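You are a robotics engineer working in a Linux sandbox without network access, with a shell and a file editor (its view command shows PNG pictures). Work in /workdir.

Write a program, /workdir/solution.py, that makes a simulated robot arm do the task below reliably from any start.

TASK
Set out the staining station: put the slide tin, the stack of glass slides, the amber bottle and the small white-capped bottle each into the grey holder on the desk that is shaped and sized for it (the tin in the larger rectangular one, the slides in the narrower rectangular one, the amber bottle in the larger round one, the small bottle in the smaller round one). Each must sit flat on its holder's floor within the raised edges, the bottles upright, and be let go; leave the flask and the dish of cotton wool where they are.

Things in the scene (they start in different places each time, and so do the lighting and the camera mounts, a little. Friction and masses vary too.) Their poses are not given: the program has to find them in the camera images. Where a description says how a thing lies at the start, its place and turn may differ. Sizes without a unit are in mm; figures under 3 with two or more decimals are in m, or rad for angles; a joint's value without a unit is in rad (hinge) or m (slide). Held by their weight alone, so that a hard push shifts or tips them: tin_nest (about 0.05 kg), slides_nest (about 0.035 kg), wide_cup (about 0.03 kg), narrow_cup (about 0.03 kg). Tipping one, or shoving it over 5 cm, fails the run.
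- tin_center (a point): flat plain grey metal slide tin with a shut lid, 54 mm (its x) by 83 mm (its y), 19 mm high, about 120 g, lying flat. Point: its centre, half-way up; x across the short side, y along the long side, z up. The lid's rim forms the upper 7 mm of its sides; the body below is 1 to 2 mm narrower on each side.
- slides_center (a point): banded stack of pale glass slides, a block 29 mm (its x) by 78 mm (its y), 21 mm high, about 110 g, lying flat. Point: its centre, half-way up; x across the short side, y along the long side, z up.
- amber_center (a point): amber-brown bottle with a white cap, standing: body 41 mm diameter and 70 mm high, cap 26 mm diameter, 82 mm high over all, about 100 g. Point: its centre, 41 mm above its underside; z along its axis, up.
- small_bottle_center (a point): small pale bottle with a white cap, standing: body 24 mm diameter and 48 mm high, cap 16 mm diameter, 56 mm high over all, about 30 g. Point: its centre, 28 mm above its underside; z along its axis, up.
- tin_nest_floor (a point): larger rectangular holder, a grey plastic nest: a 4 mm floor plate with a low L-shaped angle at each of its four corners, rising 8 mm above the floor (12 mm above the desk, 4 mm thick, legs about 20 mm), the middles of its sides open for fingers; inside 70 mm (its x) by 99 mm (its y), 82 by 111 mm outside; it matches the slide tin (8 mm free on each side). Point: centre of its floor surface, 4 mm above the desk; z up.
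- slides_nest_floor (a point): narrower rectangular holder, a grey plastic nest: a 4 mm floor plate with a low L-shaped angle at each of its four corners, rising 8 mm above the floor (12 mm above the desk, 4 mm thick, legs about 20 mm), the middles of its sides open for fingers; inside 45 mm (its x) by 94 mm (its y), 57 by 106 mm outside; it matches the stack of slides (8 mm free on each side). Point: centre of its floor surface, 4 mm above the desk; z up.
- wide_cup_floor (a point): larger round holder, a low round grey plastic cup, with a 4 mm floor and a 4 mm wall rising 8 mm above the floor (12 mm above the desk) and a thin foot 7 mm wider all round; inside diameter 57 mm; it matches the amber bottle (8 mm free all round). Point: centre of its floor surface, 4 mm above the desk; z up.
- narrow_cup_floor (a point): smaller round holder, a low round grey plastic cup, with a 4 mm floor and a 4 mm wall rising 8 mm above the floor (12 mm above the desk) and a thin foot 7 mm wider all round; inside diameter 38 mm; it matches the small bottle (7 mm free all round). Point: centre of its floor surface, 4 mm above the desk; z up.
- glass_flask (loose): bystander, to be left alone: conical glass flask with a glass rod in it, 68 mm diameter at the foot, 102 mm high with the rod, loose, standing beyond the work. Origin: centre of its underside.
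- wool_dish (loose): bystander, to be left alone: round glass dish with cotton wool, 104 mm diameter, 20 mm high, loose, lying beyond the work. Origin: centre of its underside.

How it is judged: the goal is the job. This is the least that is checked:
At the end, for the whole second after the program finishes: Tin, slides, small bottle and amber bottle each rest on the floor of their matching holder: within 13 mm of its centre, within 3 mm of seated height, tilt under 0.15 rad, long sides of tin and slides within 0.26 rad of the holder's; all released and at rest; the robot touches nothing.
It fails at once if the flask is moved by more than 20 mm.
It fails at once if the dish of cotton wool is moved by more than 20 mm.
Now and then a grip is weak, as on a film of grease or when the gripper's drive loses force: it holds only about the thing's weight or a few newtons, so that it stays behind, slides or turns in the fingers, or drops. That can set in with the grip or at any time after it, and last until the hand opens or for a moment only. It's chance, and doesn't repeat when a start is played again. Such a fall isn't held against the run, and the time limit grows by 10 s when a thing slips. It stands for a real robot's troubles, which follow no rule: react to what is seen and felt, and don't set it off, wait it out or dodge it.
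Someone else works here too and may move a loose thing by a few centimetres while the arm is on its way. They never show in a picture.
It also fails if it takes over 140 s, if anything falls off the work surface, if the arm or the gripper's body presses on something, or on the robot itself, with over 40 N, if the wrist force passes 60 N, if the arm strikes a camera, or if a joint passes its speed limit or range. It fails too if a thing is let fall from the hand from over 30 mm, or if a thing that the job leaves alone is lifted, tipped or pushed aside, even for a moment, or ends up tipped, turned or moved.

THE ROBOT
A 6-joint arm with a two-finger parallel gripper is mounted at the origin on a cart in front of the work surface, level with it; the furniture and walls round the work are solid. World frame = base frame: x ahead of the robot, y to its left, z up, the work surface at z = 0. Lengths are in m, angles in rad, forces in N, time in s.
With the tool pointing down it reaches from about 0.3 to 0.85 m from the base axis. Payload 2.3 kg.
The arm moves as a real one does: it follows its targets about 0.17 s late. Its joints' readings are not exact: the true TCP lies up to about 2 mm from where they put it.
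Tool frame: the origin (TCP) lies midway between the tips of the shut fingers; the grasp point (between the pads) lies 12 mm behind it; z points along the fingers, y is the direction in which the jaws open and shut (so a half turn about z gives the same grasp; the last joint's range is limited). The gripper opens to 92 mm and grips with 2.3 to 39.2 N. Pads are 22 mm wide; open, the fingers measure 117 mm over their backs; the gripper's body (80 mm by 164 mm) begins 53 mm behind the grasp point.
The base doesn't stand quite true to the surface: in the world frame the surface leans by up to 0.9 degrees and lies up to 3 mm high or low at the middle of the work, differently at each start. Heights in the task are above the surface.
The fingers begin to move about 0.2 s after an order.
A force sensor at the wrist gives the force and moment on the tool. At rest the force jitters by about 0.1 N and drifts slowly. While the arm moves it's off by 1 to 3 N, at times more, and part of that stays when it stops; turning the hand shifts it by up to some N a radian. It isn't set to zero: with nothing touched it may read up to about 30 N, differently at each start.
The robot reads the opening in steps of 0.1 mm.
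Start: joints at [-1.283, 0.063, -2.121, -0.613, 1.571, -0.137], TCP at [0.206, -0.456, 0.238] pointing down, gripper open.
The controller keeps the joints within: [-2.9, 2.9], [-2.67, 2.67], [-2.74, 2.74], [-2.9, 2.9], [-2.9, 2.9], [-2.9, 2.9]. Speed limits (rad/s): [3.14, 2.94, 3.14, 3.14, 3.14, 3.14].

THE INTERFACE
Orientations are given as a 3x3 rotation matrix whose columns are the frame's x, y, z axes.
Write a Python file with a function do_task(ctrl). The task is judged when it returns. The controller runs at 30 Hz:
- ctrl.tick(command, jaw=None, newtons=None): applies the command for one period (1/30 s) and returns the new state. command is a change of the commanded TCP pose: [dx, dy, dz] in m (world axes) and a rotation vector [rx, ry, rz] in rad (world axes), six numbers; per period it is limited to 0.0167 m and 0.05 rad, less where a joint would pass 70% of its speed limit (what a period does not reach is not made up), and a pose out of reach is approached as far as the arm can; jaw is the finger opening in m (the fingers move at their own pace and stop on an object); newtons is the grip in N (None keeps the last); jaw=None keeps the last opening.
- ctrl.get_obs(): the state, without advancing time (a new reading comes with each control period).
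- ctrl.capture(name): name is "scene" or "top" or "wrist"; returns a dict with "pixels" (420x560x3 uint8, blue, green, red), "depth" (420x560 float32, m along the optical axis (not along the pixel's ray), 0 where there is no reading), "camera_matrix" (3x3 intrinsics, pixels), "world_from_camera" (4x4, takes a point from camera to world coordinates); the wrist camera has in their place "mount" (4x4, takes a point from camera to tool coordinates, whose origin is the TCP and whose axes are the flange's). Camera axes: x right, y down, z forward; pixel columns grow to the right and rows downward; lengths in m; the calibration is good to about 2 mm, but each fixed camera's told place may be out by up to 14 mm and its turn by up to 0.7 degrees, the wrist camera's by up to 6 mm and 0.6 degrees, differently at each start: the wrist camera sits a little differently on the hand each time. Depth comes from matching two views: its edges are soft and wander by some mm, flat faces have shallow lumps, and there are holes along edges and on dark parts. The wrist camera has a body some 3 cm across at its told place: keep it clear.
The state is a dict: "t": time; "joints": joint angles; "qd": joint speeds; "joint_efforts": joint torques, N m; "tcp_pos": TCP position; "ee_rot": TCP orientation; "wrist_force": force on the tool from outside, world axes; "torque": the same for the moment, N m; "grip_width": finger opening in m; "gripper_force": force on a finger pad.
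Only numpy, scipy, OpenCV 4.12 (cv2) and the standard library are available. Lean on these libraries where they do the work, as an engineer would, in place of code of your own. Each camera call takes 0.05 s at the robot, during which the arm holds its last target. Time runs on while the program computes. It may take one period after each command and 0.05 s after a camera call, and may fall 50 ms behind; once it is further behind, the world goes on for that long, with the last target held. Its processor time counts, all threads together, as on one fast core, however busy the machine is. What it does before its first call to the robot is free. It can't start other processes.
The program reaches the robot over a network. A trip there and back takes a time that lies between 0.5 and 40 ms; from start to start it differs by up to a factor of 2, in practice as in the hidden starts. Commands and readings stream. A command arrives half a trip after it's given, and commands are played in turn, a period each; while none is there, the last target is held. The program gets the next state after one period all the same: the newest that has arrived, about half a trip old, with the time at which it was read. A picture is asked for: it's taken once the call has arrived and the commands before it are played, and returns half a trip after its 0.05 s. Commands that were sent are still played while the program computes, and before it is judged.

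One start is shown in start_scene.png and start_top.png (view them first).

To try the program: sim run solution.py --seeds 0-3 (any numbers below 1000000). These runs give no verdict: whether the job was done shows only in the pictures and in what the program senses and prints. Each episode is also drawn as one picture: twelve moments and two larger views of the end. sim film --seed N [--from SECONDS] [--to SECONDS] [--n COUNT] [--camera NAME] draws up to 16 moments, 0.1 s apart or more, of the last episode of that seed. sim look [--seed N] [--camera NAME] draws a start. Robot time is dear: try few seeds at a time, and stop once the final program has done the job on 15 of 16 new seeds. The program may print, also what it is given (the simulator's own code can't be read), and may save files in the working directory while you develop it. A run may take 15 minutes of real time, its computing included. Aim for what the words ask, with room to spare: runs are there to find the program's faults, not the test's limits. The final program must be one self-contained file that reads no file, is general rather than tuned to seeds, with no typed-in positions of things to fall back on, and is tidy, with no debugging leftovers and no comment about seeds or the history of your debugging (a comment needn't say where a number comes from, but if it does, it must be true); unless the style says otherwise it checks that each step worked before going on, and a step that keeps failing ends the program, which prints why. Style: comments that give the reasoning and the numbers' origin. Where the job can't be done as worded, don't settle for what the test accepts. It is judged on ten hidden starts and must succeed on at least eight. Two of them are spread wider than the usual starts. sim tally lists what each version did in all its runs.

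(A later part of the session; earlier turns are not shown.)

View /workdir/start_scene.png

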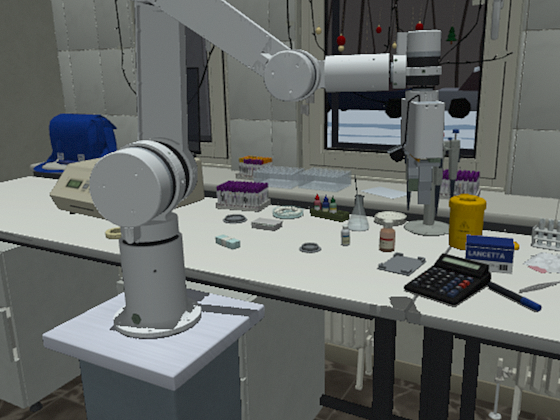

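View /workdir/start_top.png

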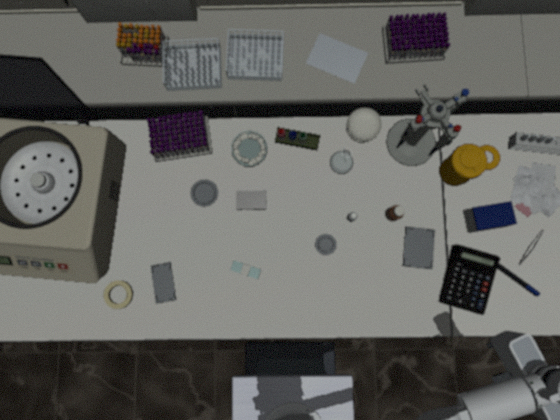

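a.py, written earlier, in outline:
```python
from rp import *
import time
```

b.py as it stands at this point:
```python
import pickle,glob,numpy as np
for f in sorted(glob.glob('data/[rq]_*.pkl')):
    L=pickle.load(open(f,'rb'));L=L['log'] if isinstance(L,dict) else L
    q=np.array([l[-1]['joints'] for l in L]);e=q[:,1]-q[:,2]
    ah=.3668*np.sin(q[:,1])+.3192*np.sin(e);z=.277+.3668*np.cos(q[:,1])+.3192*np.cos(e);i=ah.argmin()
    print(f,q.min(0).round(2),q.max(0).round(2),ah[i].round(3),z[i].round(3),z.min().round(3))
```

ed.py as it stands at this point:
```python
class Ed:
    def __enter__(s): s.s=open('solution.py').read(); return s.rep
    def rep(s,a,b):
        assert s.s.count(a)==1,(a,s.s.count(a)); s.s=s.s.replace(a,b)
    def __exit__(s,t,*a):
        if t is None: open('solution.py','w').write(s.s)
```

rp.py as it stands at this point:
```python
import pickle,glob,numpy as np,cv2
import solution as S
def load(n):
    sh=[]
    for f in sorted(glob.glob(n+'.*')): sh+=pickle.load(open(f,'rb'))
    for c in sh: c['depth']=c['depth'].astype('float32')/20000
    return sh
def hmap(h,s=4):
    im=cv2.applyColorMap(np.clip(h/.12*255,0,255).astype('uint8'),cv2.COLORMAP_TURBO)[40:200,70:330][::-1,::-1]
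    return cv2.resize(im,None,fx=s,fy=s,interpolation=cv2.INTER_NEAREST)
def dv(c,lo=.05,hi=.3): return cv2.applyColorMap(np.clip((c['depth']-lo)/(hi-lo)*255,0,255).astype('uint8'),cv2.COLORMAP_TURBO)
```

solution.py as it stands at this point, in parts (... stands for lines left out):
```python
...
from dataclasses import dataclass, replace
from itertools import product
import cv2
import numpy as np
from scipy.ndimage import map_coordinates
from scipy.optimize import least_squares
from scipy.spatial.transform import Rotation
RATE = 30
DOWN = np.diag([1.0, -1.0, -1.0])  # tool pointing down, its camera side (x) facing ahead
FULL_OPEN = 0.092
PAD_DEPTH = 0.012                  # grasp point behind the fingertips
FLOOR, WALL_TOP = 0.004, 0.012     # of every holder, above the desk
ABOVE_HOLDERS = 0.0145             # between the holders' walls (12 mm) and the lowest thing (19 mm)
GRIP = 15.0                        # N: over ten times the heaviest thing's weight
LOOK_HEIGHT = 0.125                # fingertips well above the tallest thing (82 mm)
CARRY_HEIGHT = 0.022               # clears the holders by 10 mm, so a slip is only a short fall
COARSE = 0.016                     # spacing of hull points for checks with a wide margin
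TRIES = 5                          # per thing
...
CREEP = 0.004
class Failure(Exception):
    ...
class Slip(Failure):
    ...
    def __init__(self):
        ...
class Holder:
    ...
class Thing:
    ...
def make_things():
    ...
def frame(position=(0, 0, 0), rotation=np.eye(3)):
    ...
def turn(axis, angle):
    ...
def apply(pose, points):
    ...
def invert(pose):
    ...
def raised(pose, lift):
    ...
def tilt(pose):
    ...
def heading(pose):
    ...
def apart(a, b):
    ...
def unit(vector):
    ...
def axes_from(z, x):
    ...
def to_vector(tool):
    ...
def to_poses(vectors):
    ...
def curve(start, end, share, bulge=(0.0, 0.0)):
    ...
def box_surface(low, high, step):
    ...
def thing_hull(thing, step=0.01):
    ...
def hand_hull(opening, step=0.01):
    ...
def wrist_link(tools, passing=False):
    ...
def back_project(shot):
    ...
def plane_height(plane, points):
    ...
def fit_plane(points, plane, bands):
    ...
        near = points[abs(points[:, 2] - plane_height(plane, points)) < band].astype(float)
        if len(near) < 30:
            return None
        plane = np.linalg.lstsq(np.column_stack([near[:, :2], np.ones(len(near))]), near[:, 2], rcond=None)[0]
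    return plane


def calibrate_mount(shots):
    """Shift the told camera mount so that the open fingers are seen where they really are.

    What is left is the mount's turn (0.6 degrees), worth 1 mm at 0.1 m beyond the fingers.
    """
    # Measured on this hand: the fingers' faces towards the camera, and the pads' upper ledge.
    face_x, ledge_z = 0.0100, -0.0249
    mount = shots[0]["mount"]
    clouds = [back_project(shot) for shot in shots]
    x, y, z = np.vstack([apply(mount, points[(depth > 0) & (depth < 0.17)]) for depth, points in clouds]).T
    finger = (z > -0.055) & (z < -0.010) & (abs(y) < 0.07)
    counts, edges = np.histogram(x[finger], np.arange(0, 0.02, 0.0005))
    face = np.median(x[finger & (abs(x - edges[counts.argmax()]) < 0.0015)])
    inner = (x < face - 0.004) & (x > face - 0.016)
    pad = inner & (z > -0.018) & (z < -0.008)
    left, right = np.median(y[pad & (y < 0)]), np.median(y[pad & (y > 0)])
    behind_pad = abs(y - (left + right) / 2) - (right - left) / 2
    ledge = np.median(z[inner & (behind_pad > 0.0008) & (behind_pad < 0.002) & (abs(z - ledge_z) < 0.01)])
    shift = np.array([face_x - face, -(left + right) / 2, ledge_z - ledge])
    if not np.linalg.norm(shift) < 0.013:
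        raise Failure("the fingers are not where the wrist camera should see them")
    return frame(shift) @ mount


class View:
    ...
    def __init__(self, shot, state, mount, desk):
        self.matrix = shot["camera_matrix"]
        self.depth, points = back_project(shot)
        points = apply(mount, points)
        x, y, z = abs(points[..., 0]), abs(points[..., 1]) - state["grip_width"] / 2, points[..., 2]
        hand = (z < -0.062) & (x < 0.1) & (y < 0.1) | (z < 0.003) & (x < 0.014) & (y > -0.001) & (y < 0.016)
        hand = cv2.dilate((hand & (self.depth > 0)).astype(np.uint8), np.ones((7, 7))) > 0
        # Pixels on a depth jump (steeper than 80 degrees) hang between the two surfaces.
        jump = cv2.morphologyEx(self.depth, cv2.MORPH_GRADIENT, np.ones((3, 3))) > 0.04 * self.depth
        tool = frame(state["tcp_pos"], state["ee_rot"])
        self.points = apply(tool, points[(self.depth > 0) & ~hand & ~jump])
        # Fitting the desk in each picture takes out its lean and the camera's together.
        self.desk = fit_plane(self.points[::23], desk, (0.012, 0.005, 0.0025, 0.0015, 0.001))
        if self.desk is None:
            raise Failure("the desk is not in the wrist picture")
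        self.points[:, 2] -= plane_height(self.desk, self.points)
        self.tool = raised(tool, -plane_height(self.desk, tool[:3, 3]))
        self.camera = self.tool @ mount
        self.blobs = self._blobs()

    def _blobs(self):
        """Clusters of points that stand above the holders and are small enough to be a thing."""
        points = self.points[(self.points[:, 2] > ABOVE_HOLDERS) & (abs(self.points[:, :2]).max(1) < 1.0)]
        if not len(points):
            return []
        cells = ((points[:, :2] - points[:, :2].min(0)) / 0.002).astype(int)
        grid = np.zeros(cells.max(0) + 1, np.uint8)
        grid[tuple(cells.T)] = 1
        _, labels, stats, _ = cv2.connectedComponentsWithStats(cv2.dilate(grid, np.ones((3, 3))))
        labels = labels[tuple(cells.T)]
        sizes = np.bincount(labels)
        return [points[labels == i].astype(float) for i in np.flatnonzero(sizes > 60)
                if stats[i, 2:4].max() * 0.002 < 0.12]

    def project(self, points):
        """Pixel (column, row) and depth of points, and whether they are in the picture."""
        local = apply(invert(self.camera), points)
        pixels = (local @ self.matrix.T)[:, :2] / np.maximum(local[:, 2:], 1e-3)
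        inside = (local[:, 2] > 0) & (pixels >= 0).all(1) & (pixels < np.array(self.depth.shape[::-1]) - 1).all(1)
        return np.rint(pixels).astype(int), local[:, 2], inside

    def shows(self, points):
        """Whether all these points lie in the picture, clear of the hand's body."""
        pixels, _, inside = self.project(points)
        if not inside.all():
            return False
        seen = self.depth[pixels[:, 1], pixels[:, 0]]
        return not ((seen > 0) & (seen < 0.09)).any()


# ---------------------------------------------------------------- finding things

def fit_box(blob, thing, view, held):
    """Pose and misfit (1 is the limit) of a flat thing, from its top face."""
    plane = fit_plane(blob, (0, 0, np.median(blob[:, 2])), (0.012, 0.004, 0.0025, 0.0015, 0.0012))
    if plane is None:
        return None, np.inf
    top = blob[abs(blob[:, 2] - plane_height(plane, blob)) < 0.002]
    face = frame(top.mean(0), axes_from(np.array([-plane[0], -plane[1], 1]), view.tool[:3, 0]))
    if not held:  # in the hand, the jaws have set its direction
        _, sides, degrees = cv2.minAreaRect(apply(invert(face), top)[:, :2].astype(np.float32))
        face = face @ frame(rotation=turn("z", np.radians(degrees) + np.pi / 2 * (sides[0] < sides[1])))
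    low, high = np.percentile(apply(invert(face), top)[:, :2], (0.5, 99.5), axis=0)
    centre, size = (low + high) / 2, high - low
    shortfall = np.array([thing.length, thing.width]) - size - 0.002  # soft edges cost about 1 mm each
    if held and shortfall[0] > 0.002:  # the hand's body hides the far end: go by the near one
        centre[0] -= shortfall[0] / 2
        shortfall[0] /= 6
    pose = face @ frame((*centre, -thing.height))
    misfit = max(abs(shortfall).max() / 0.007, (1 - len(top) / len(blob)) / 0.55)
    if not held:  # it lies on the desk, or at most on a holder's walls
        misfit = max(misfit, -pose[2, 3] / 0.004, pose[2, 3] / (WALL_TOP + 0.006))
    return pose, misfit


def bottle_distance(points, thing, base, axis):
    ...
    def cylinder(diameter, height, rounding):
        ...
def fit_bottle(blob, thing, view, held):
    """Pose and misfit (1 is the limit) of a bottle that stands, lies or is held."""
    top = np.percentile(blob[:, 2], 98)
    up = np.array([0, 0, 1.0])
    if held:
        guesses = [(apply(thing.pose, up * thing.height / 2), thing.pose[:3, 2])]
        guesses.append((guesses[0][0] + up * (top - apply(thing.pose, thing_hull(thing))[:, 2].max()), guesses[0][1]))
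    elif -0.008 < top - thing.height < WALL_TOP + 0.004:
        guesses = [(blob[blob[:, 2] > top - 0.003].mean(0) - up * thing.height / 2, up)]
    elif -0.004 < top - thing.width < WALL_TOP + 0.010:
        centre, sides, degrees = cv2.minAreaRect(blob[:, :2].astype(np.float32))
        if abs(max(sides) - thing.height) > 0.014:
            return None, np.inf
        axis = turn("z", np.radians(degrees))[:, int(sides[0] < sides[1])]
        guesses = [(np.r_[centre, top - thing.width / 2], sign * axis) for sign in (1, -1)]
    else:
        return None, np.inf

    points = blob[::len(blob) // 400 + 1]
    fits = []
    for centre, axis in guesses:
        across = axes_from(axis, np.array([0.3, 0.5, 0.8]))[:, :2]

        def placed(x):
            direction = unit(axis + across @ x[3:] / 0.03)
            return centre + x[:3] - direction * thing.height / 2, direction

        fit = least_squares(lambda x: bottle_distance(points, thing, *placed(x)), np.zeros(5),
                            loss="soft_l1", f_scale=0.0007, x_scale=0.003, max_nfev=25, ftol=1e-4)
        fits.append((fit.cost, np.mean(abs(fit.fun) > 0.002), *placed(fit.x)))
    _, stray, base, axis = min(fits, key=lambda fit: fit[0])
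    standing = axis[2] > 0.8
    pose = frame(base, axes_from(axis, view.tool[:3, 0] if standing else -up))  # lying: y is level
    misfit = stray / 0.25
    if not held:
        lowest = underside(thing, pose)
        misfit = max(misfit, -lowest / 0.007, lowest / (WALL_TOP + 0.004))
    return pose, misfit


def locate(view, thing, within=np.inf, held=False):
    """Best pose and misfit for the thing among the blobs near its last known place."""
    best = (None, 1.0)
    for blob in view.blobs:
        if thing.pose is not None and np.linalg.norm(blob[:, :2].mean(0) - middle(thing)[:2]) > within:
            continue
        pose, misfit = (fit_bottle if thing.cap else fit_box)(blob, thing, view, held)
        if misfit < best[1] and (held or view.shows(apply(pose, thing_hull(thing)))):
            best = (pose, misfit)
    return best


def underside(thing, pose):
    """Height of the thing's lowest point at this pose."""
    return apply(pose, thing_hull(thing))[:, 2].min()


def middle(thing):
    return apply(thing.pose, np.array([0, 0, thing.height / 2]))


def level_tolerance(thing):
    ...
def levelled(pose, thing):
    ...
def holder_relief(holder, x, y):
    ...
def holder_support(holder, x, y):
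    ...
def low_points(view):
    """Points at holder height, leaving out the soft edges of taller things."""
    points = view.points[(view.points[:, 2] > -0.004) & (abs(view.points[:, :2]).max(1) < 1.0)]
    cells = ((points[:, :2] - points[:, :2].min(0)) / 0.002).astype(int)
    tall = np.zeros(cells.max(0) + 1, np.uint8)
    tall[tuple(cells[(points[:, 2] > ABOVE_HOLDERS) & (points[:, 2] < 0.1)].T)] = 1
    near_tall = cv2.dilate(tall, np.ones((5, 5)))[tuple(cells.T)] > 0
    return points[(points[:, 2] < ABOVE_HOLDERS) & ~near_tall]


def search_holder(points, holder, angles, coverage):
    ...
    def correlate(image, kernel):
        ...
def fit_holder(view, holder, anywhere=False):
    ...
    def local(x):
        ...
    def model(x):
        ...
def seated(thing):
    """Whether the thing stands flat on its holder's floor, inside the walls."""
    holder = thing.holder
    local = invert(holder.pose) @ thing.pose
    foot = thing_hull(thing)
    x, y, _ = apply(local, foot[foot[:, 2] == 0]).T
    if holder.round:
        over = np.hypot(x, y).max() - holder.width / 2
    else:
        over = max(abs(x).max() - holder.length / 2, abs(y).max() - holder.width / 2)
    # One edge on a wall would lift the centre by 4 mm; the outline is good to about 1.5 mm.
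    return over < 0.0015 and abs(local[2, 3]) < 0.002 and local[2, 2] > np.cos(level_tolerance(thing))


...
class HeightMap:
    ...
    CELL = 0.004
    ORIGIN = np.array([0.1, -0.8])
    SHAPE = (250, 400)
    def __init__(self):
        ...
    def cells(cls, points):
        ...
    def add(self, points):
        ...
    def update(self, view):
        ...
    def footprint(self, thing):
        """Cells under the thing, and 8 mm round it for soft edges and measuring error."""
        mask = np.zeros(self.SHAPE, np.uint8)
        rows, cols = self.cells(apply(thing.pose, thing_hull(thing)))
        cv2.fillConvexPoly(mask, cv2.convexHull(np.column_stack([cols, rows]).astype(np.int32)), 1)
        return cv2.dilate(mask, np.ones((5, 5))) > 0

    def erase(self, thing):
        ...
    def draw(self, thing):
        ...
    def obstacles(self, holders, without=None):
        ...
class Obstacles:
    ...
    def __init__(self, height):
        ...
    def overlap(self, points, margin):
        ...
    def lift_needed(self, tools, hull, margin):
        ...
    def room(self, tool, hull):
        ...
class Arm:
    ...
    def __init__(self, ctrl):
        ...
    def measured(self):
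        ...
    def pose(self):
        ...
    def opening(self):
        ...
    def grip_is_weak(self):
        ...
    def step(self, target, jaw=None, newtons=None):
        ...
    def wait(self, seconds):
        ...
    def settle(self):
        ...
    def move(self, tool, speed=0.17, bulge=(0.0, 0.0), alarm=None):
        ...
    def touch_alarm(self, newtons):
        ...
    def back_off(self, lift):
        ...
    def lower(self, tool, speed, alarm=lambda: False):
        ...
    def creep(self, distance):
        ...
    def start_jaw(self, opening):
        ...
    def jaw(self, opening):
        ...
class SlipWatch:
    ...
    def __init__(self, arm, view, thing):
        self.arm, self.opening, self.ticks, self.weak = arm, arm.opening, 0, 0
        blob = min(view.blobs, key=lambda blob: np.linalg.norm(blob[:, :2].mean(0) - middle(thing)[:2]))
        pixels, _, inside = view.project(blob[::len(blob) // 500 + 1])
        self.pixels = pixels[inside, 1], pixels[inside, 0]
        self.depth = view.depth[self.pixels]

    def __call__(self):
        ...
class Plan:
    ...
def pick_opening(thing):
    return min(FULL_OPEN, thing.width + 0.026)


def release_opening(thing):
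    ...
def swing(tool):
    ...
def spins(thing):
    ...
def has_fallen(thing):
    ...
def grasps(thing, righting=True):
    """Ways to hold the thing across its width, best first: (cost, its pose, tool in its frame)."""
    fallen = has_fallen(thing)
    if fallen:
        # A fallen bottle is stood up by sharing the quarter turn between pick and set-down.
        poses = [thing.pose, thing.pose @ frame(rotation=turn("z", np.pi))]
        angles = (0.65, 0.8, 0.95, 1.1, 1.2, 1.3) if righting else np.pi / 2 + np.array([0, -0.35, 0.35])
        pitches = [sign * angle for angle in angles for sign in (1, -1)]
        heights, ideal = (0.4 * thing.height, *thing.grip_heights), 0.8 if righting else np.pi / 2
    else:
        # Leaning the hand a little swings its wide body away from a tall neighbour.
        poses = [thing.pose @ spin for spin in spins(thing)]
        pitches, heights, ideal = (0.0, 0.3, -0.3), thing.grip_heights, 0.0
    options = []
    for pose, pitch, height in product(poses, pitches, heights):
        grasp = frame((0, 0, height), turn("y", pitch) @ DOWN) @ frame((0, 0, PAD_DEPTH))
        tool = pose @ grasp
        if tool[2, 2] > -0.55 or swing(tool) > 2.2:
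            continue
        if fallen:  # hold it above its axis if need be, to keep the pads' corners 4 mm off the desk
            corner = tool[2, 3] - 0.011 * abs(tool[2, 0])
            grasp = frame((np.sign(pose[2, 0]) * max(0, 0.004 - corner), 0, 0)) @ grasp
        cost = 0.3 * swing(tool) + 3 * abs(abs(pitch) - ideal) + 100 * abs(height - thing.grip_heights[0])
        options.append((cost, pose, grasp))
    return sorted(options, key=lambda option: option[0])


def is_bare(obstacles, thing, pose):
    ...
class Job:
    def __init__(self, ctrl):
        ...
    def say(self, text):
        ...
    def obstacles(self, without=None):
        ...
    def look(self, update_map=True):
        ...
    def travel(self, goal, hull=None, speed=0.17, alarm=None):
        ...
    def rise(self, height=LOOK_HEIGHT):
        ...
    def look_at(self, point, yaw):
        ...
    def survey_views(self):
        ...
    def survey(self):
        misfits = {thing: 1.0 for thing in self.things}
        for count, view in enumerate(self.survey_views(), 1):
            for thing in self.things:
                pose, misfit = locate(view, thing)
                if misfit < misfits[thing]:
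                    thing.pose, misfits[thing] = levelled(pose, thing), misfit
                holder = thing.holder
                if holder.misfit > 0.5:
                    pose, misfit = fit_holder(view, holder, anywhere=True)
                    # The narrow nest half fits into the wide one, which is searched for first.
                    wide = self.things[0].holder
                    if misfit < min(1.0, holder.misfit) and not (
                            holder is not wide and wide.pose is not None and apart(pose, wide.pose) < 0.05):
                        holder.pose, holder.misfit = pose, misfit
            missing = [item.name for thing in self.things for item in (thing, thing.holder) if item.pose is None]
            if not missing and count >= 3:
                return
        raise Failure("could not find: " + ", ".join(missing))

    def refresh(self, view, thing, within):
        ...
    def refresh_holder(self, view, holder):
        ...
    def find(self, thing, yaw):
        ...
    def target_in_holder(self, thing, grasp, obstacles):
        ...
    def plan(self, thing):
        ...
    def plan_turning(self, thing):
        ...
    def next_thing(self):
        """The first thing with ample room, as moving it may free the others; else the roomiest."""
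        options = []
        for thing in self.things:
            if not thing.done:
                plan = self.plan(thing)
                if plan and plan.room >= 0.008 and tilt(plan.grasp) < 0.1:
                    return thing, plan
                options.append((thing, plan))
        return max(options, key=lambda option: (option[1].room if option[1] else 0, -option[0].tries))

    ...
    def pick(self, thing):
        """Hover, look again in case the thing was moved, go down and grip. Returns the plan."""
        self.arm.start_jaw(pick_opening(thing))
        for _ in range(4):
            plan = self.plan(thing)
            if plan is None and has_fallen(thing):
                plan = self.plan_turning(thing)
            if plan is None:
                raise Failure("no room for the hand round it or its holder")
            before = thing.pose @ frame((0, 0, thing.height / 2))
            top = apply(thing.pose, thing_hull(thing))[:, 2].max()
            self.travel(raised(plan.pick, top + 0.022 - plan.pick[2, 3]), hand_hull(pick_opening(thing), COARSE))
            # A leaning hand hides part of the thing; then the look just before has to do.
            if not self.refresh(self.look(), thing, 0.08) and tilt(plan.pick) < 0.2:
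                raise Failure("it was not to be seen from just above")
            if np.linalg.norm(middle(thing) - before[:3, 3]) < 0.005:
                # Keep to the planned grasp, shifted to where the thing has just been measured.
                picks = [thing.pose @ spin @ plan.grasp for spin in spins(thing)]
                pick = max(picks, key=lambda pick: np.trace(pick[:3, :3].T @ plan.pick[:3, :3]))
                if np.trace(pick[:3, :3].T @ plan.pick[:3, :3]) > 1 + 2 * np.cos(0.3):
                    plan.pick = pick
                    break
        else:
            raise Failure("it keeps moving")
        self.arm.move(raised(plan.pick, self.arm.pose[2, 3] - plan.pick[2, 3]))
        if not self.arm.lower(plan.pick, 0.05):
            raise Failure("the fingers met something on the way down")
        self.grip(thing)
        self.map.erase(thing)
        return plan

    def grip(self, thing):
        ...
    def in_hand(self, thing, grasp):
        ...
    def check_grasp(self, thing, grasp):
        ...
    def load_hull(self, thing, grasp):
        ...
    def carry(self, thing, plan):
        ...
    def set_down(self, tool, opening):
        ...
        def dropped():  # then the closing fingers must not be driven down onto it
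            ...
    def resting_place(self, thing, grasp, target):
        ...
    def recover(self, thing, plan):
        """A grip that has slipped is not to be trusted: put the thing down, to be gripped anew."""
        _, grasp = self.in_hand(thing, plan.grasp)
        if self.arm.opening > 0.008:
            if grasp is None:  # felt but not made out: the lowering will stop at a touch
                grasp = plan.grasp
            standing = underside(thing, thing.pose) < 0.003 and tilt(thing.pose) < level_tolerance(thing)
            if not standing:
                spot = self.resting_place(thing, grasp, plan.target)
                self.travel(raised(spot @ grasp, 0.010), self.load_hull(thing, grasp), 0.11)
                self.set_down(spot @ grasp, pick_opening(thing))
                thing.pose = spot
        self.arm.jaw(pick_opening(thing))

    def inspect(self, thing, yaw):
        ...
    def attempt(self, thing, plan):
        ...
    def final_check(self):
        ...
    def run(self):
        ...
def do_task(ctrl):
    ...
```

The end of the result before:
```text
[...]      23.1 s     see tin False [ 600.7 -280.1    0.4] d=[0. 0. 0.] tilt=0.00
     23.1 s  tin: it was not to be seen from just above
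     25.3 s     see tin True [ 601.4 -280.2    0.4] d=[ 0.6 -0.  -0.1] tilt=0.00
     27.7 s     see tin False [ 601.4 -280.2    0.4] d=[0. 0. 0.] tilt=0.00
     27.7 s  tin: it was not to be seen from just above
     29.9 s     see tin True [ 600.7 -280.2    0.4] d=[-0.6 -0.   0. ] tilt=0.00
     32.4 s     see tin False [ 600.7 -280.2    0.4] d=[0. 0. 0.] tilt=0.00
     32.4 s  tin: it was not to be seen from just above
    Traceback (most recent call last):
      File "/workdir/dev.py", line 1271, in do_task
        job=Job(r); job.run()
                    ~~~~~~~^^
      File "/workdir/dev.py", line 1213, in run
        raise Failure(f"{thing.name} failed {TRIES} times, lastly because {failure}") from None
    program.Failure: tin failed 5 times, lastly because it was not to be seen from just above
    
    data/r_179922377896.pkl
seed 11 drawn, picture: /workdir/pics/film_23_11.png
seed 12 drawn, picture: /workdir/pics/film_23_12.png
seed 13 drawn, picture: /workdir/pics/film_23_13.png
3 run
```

```bash
cd /workdir; cat > b.py <<'E'
from a import *
np.set_printoptions(suppress=True,precision=3)
j,sh=mk('data/r_179922377896.pkl')
t=j.things[0];ims=[]
for c in sh[6:8]:
    v=S.View(c,c['obs'],j.mount,np.zeros(3));j.map.update(v);ims.append(dv(c));print(S.to_vector(v.tool))
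    for b in v.blobs:
        p,m=S.fit_box(b,t,v,False);print(len(b),b.mean(0),np.ptp(b,axis=0),m,p is not None and v.shows(S.apply(p,S.thing_hull(t))))
cv2.imwrite('f.png',np.vstack([np.hstack(ims),cv2.resize(hmap(j.map.height),(1120,690))]))
E
python3 b.py
```

View /workdir/f.png

```text
[ 0.594 -0.298  0.129  1.057 -0.001 -0.   ]
5641 [ 0.596 -0.282  0.022] [0.104 0.093 0.042] 0.9590023690043312 True
8137 [ 0.693 -0.425  0.072] [0.077 0.036 0.114] 4.6242811655150815 False
3909 [ 0.774 -0.34   0.038] [0.063 0.061 0.07 ] 4.3149604835209985 True
1372 [ 0.82  -0.25   0.017] [0.065 0.046 0.006] 4.005373963032901 False
[ 0.599 -0.282  0.041  1.009 -0.001  0.001]
10591 [ 0.599 -0.28   0.02 ] [0.102 0.094 0.028] 1.1790053416665944 True
```

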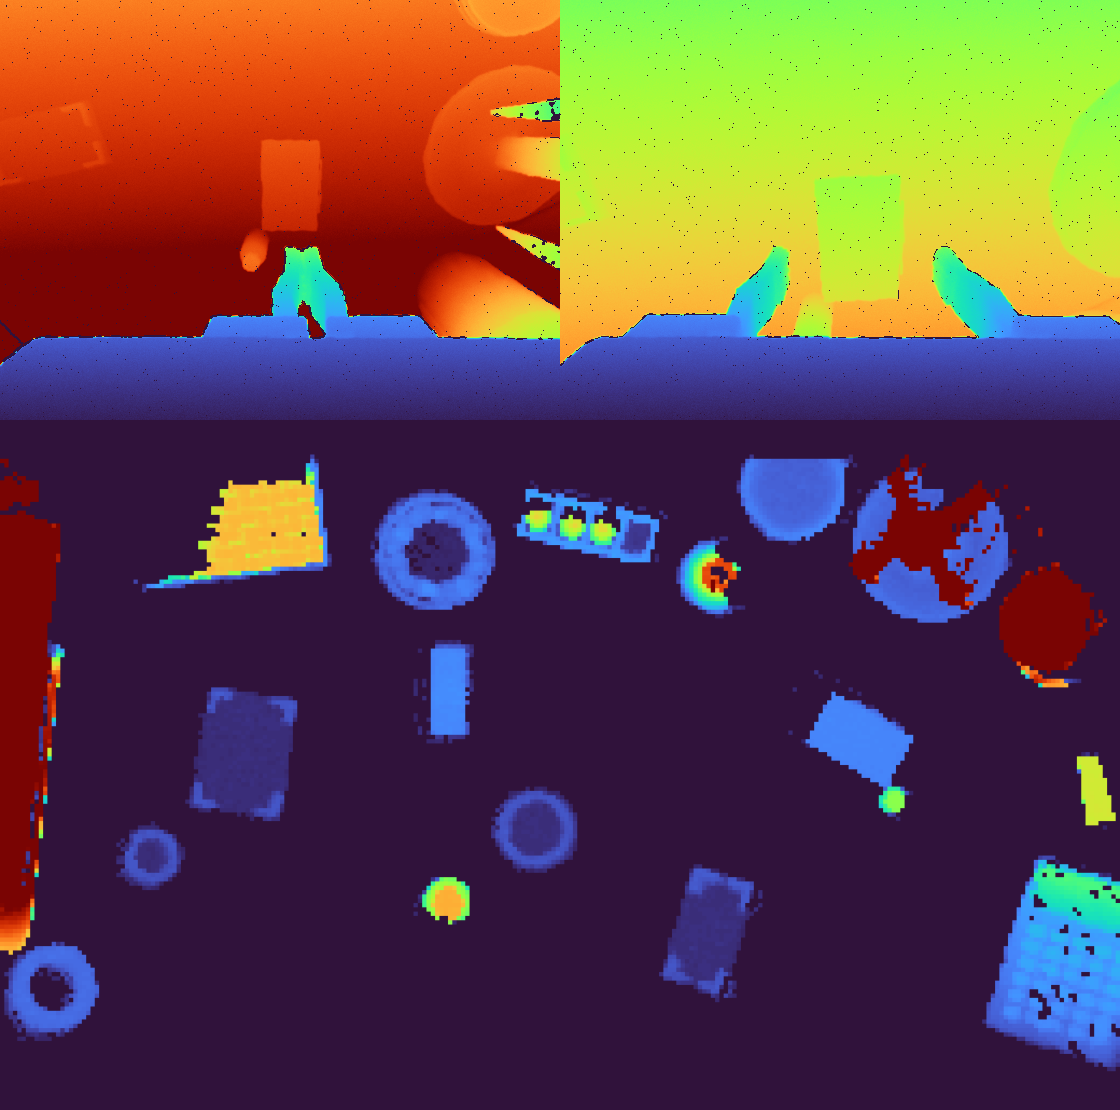

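```bash
cd /workdir; python3 - <<'E'
from ed import Ed
with Ed() as rep:
    a=open('solution.py').read()
    i=a.index("    def _blobs(self):");j=a.index("    def project(self")
    rep(a[i:j],'''    def _blobs(self):
        """Clusters of points above the holders that are small enough to be a thing: whole ones,
        and the parts into which things standing close together can be split."""
        points = self.points[(self.points[:, 2] > ABOVE_HOLDERS) & (abs(self.points[:, :2]).max(1) < 1.0)]
        if not len(points):
            return [], []
        cells, grid = plan_grid(points)
        tall = np.zeros_like(grid)
        tall[tuple(index[points[:, 2] > 0.036] for index in cells)] = 1  # above any flat thing
        tall = cv2.morphologyEx(tall, cv2.MORPH_CLOSE, np.ones((3, 3)))
        low = cv2.medianBlur(grid, 3) & (1 - tall)
        # Shrinking by 4 mm parts things that touch; each point then goes to the nearest core.
        cores = cv2.erode(low, np.ones((5, 5))) | cv2.erode(tall, np.ones((3, 3)))
        whole = cv2.connectedComponents(cv2.dilate(grid, np.ones((3, 3))))[1][cells]
        part = cv2.distanceTransformWithLabels(1 - cores, cv2.DIST_L2, 3)[1][cells]

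        def clusters(points, labels):
            groups = [points[labels == i] for i in np.flatnonzero(np.bincount(labels) > 60)]
            return [group.astype(float) for group in groups if np.ptp(group[:, :2], axis=0).max() < 0.12]

        parts = []
        for i in np.flatnonzero(np.bincount(whole) > 120):
            labels = part[whole == i]
            if (np.bincount(labels) > 60).sum() > 1:
                parts += clusters(points[whole == i], labels)
        return clusters(points, whole), parts

''')
    rep("self.blobs = self._blobs()","self.blobs, self.parts = self._blobs()")
    rep('''def calibrate_mount(shots):''','''def plan_grid(points):
    """Plan view in 2 mm cells: each point's cell, and a picture of the occupied ones."""
    cells = ((points[:, :2] - points[:, :2].min(0)) / 0.002).astype(int) + 3
    grid = np.zeros(cells.max(0) + 4, np.uint8)
    grid[tuple(cells.T)] = 1
    return tuple(cells.T), grid


def calibrate_mount(shots):''')
    rep('''    cells = ((points[:, :2] - points[:, :2].min(0)) / 0.002).astype(int)
    tall = np.zeros(cells.max(0) + 1, np.uint8)
    tall[tuple(cells[(points[:, 2] > ABOVE_HOLDERS) & (points[:, 2] < 0.1)].T)] = 1
    near_tall = cv2.dilate(tall, np.ones((5, 5)))[tuple(cells.T)] > 0
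''','''    cells, grid = plan_grid(points)
    tall = np.zeros_like(grid)
    tall[tuple(index[(points[:, 2] > ABOVE_HOLDERS) & (points[:, 2] < 0.1)] for index in cells)] = 1
    near_tall = cv2.dilate(tall, np.ones((5, 5)))[cells] > 0
''')
    rep('''    face = frame(top.mean(0), axes''','''    # A neighbour's side cuts the plane in a thin line, which an opening removes.
    cells, grid = plan_grid(top)
    top = top[cv2.dilate(cv2.erode(cv2.medianBlur(grid, 3), np.ones((3, 3))), np.ones((5, 5)))[cells] > 0]
    if len(top) < 60:
        return None, np.inf
    face = frame(top.mean(0), axes''')
    a=open('solution.py').read()
    i=a.index("def locate(");j=a.index("def underside(")
    rep(a[i:j],'''def locate(view, thing, within=np.inf, held=False):
    """Best pose and misfit for the thing among the clusters near its last known place."""
    best = (None, 1.0)
    # A part of some scenery is likelier to pass for a thing than a whole cluster is.
    for blobs, doubt in ((view.blobs, 0.0), (view.parts, 0.0 if within < np.inf else 0.3)):
        for blob in blobs:
            if thing.pose is not None and np.linalg.norm(blob[:, :2].mean(0) - middle(thing)[:2]) > within:
                continue
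            pose, misfit = (fit_bottle if thing.cap else fit_box)(blob, thing, view, held)
            if misfit + doubt < best[1] and (held or view.shows(apply(pose, thing_hull(thing)))):
                best = (pose, misfit + doubt)
        if best[1] < 0.4:
            break
    return best


''')
    rep('''        blob = min(view.blobs, key=lambda blob: np.linalg.norm(blob[:, :2].mean(0) - middle(thing)[:2]))
        pixels, _, inside = view.project(blob[::len(blob) // 500 + 1])
''','''        half = np.array([thing.length, thing.width, thing.height]) / 2
        local = apply(invert(thing.pose), view.points) - (0, 0, half[2])
        points = view.points[(abs(local) < half + 0.002).all(1)]
        pixels, _, inside = view.project(points[::len(points) // 500 + 1])
''')
    rep('''        """Cells under the thing, and 8 mm round it for soft edges and measuring error."""
        mask = np.zeros(self.SHAPE, np.uint8)
        rows, cols = self.cells(apply(thing.pose, thing_hull(thing)))
''','''        """Cells under the thing, and 8 mm round it for soft edges, except a taller neighbour's."""
        mask = np.zeros(self.SHAPE, np.uint8)
        hull = apply(thing.pose, thing_hull(thing))
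        rows, cols = self.cells(hull)
''')
    rep("return cv2.dilate(mask, np.ones((5, 5))) > 0","ring = (cv2.dilate(mask, np.ones((5, 5))) > 0) & (self.height < hull[:, 2].max() + 0.006)\n        return ring | (mask > 0)")
    rep("return min(FULL_OPEN, thing.width + 0.026)","return thing.width + 0.020")
    rep('''    for pose, pitch, height in product(poses, pitches, heights):
        grasp = frame((0, 0, height),''','''    shifts = (0.0,) if thing.cap else (0.0, 0.014, -0.014)  # still within the nests' open sides
    for pose, pitch, height, shift in product(poses, pitches, heights, shifts):
        grasp = frame((shift, 0, height),''')
    rep('''        cost = 0.3 * swing(tool) + 3 * abs(abs(pitch) - ideal) + 100 * abs(height - thing.grip_heights[0])
''','''        cost = 0.3 * swing(tool) + 3 * abs(abs(pitch) - ideal)
        cost += 100 * abs(height - thing.grip_heights[0]) + 70 * abs(shift)
''')
    rep("    return over < 0.0015 and abs(local[2, 3]) < 0.002 and","    inside = over < 0.0015 and apart(thing.pose, holder.pose) < 0.009\n    return inside and abs(local[2, 3]) < 0.002 and")
    rep("standing = underside(thing, thing.pose) < 0.003 and","standing = underside(thing, thing.pose) < FLOOR + 0.002 and")
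    rep('''        for thing in self.things:
            if not thing.done:
                plan''','''        for thing in sorted(self.things, key=lambda thing: thing.tries >= 2):  # trouble goes last
            if not thing.done:
                plan''')
    rep("if plan and plan.room >= 0.008 and tilt(plan.grasp) < 0.1:","if plan and plan.room >= 0.008 and (tilt(plan.grasp) < 0.1 or has_fallen(thing)):")
    rep('''            # A leaning hand hides part of the thing; then the look just before has to do.
            if not self.refresh(self.look(), thing, 0.08) and tilt(plan.pick) < 0.2:
''','''            # A leaning hand hides part of the thing; then, and if this view has failed twice
            # already, the look from higher up just before has to do.
            if not self.refresh(self.look(), thing, 0.08) and tilt(plan.pick) < 0.2 and thing.tries < 3:
''')
E
cat > b.py <<'E'
from a import *
np.set_printoptions(suppress=True,precision=1)
j,sh=mk('data/r_179922377896.pkl')
for c in sh[3:9]:
    t0=time.time();v=S.View(c,c['obs'],j.mount,np.zeros(3));t1=time.time()
    print(len(v.blobs),len(v.parts),[(t.name[:5],)+(lambda p,m:(None if p is None else p[:3,3]*1000,round(float(m),2)))(*S.locate(v,t,.15)) for t in j.things],round(t1-t0,3))
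# false positives and misfit statistics over the survey pictures
for n in sorted(glob.glob('data/r_*.pkl')):
    j,sh=mk(n);out=[]
    for t in j.things:
        good=[];bad=[]
        for c in sh[3:6]:
            v=S.View(c,c['obs'],j.mount,np.zeros(3))
            for b in v.blobs+v.parts:
                p,m=(S.fit_bottle if t.cap else S.fit_box)(b,t,v,False)
                if p is not None and m<3:(good if S.apart(p,t.pose)<.04 else bad).append(m)
        out.append((round(float(min(good)),2),round(float(min(bad+[9])),2),round(float(t.holder.misfit),2)))
    print(out)
E
python3 b.py
```

```text
7 5 [('tin', array([ 618.6, -254.7,    0.3]), 0.29), ('slide', array([646. , 102.5,   0.1]), 0.21), ('small', array([ 544.5, -314.6,   -0.2]), 0.07), ('amber', array([453.7, 103.9,  -0.2]), 0.17)] 0.03
11 24 [('tin', array([ 617.7, -254.3,    0.4]), 0.4), ('slide', array([645.8, 102.7,   0. ]), 0.28), ('small', array([ 545.4, -315.5,   -0.2]), 0.15), ('amber', None, 1.0)] 0.034
3 15 [('tin', None, 1.0), ('slide', array([645.2, 100.9,   0. ]), 0.15), ('small', None, 1.0), ('amber', array([450.7, 102.9,  -0.2]), 0.14)] 0.03
4 12 [('tin', array([ 601.4, -279.8,    0.3]), 0.31), ('slide', None, 1.0), ('small', array([ 545.5, -313.3,    0. ]), 0.06), ('amber', None, 1.0)] 0.03
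2 0 [('tin', array([ 601.4, -280.1,    0.4]), 0.31), ('slide', None, 1.0), ('small', None, 1.0), ('amber', None, 1.0)] 0.027
4 10 [('tin', array([ 601.4, -279.9,    0.4]), 0.32), ('slide', None, 1.0), ('small', array([ 545.5, -312.3,    0. ]), 0.09), ('amber', None, 1.0)] 0.032
[(0.27, 2.6, 0.22), (0.13, 2.13, 0.19), (0.03, 1.0, 0.36), (0.11, 9.0, 0.38)]
[(0.11, 2.49, 0.23), (0.13, 1.4, 0.31), (0.11, 0.55, 0.34), (0.11, 0.87, 0.21)]
[(0.61, 2.65, 0.23), (0.13, 0.81, 0.42), (0.07, 1.06, 0.26), (0.13, 9.0, 0.21)]
[(0.25, 2.57, 0.22), (0.13, 2.13, 0.25), (0.03, 1.0, 0.36), (0.11, 9.0, 0.38)]
[(0.66, 2.58, 0.23), (0.17, 2.67, 0.42), (0.07, 0.96, 0.27), (0.14, 1.33, 0.21)]
[(0.29, 2.36, 0.2), (0.15, 1.56, 0.22), (0.07, 1.54, 0.33), (0.03, 1.33, 0.34)]
[(0.38, 2.71, 0.24), (0.19, 1.52, 0.2), (0.12, 0.86, 0.46), (0.12, 0.86, 0.36)]
[(0.4, 1.19, 0.23), (0.16, 0.92, 0.22), (0.17, 1.39, 0.33), (0.08, 1.41, 0.24)]
```

```bash
cd /workdir; python3 - <<'E'
from ed import Ed
with Ed() as rep:
    a=open('solution.py').read()
    i=a.index("    # A part of some scenery");j=a.index("        if best[1] < 0.4:")
    rep(a[i:j],'''    for blobs in (view.blobs, view.parts):
        for blob in blobs:
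            distance = np.inf if thing.pose is None else np.linalg.norm(blob[:, :2].mean(0) - middle(thing)[:2])
            if distance > within:
                continue
            pose, misfit = (fit_bottle if thing.cap else fit_box)(blob, thing, view, held)
            if blobs is view.parts and distance > 0.05:
                misfit += 0.4  # a part of some scenery can look much like a thing
            if misfit < best[1] and (held or view.shows(apply(pose, thing_hull(thing)))):
                best = (pose, misfit)
''')
    rep("misfit = stray / 0.25","misfit = stray / (0.25 if held else 0.18)")
E
sed 's/    pose = face @ frame((\*centre, -thing.height))/    LOG.append((thing.name,held,shortfall*1000,len(top)\/len(blob),view.tool[2,3]))\n&/; s/^RATE = 30/RATE=30;LOG=[]/' solution.py > sol2.py
cat > b.py <<'E'
from rp import *
import sol2 as S
np.set_printoptions(suppress=True,precision=1)
for n in sorted(glob.glob('data/r_*.pkl'))[3:]:
    sh=load(n);mount=S.calibrate_mount(sh[:2])
    for c in sh[3:9]:
        v=S.View(c,c['obs'],mount,np.zeros(3))
        for t in S.make_things()[:2]:
            for b in v.blobs:
                p,m=S.fit_box(b,t,v,False)
                if m<1 and v.shows(S.apply(p,S.thing_hull(t))): l=S.LOG[-1];print(l[0],l[2],'%.2f %.2f %.2f'%(l[3],l[4],m),end=' | ')
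    print()
E
python3 b.py
```

```text
tin [1.  2.8] 0.93 0.28 0.40 | slides [0.6 0.2] 0.93 0.28 0.13 | tin [0.8 1.8] 0.95 0.28 0.25 | 
slides [ 0.8 -0.9] 0.90 0.28 0.17 | tin [1.2 4.6] 0.96 0.28 0.66 | slides [ 1.2 -0.1] 0.95 0.28 0.17 | slides [ 0.2 -1.2] 0.91 0.13 0.17 | slides [-0.2 -0.9] 0.94 0.13 0.13 | 
tin [1.2 2. ] 0.96 0.28 0.29 | slides [-0.3 -1.2] 0.89 0.28 0.21 | tin [-0.3  2.8] 0.94 0.28 0.40 | slides [ 2.  -1.3] 0.93 0.28 0.28 | slides [ 0.7 -0.5] 0.92 0.28 0.15 | tin [0.1 2.2] 0.87 0.13 0.31 | tin [-0.3  2.2] 0.90 0.04 0.31 | tin [0.2 2.2] 0.88 0.13 0.32 | 
tin [0.4 2.7] 0.95 0.28 0.38 | slides [-0.9  1.3] 0.93 0.28 0.19 | slides [2.6 0.2] 0.94 0.28 0.37 | tin [0.5 2.5] 0.97 0.13 0.36 | tin [-0.3  2.4] 0.98 0.04 0.34 | 
tin [0.5 3.3] 0.95 0.28 0.47 | tin [-1.   2.8] 0.94 0.28 0.40 | slides [-0.1  0.3] 0.86 0.28 0.26 | slides [-0.  0.] 0.91 0.28 0.16 | tin [0.7 2.5] 0.98 0.13 0.36 | tin [-0.7  2.3] 0.98 0.04 0.33 |
```

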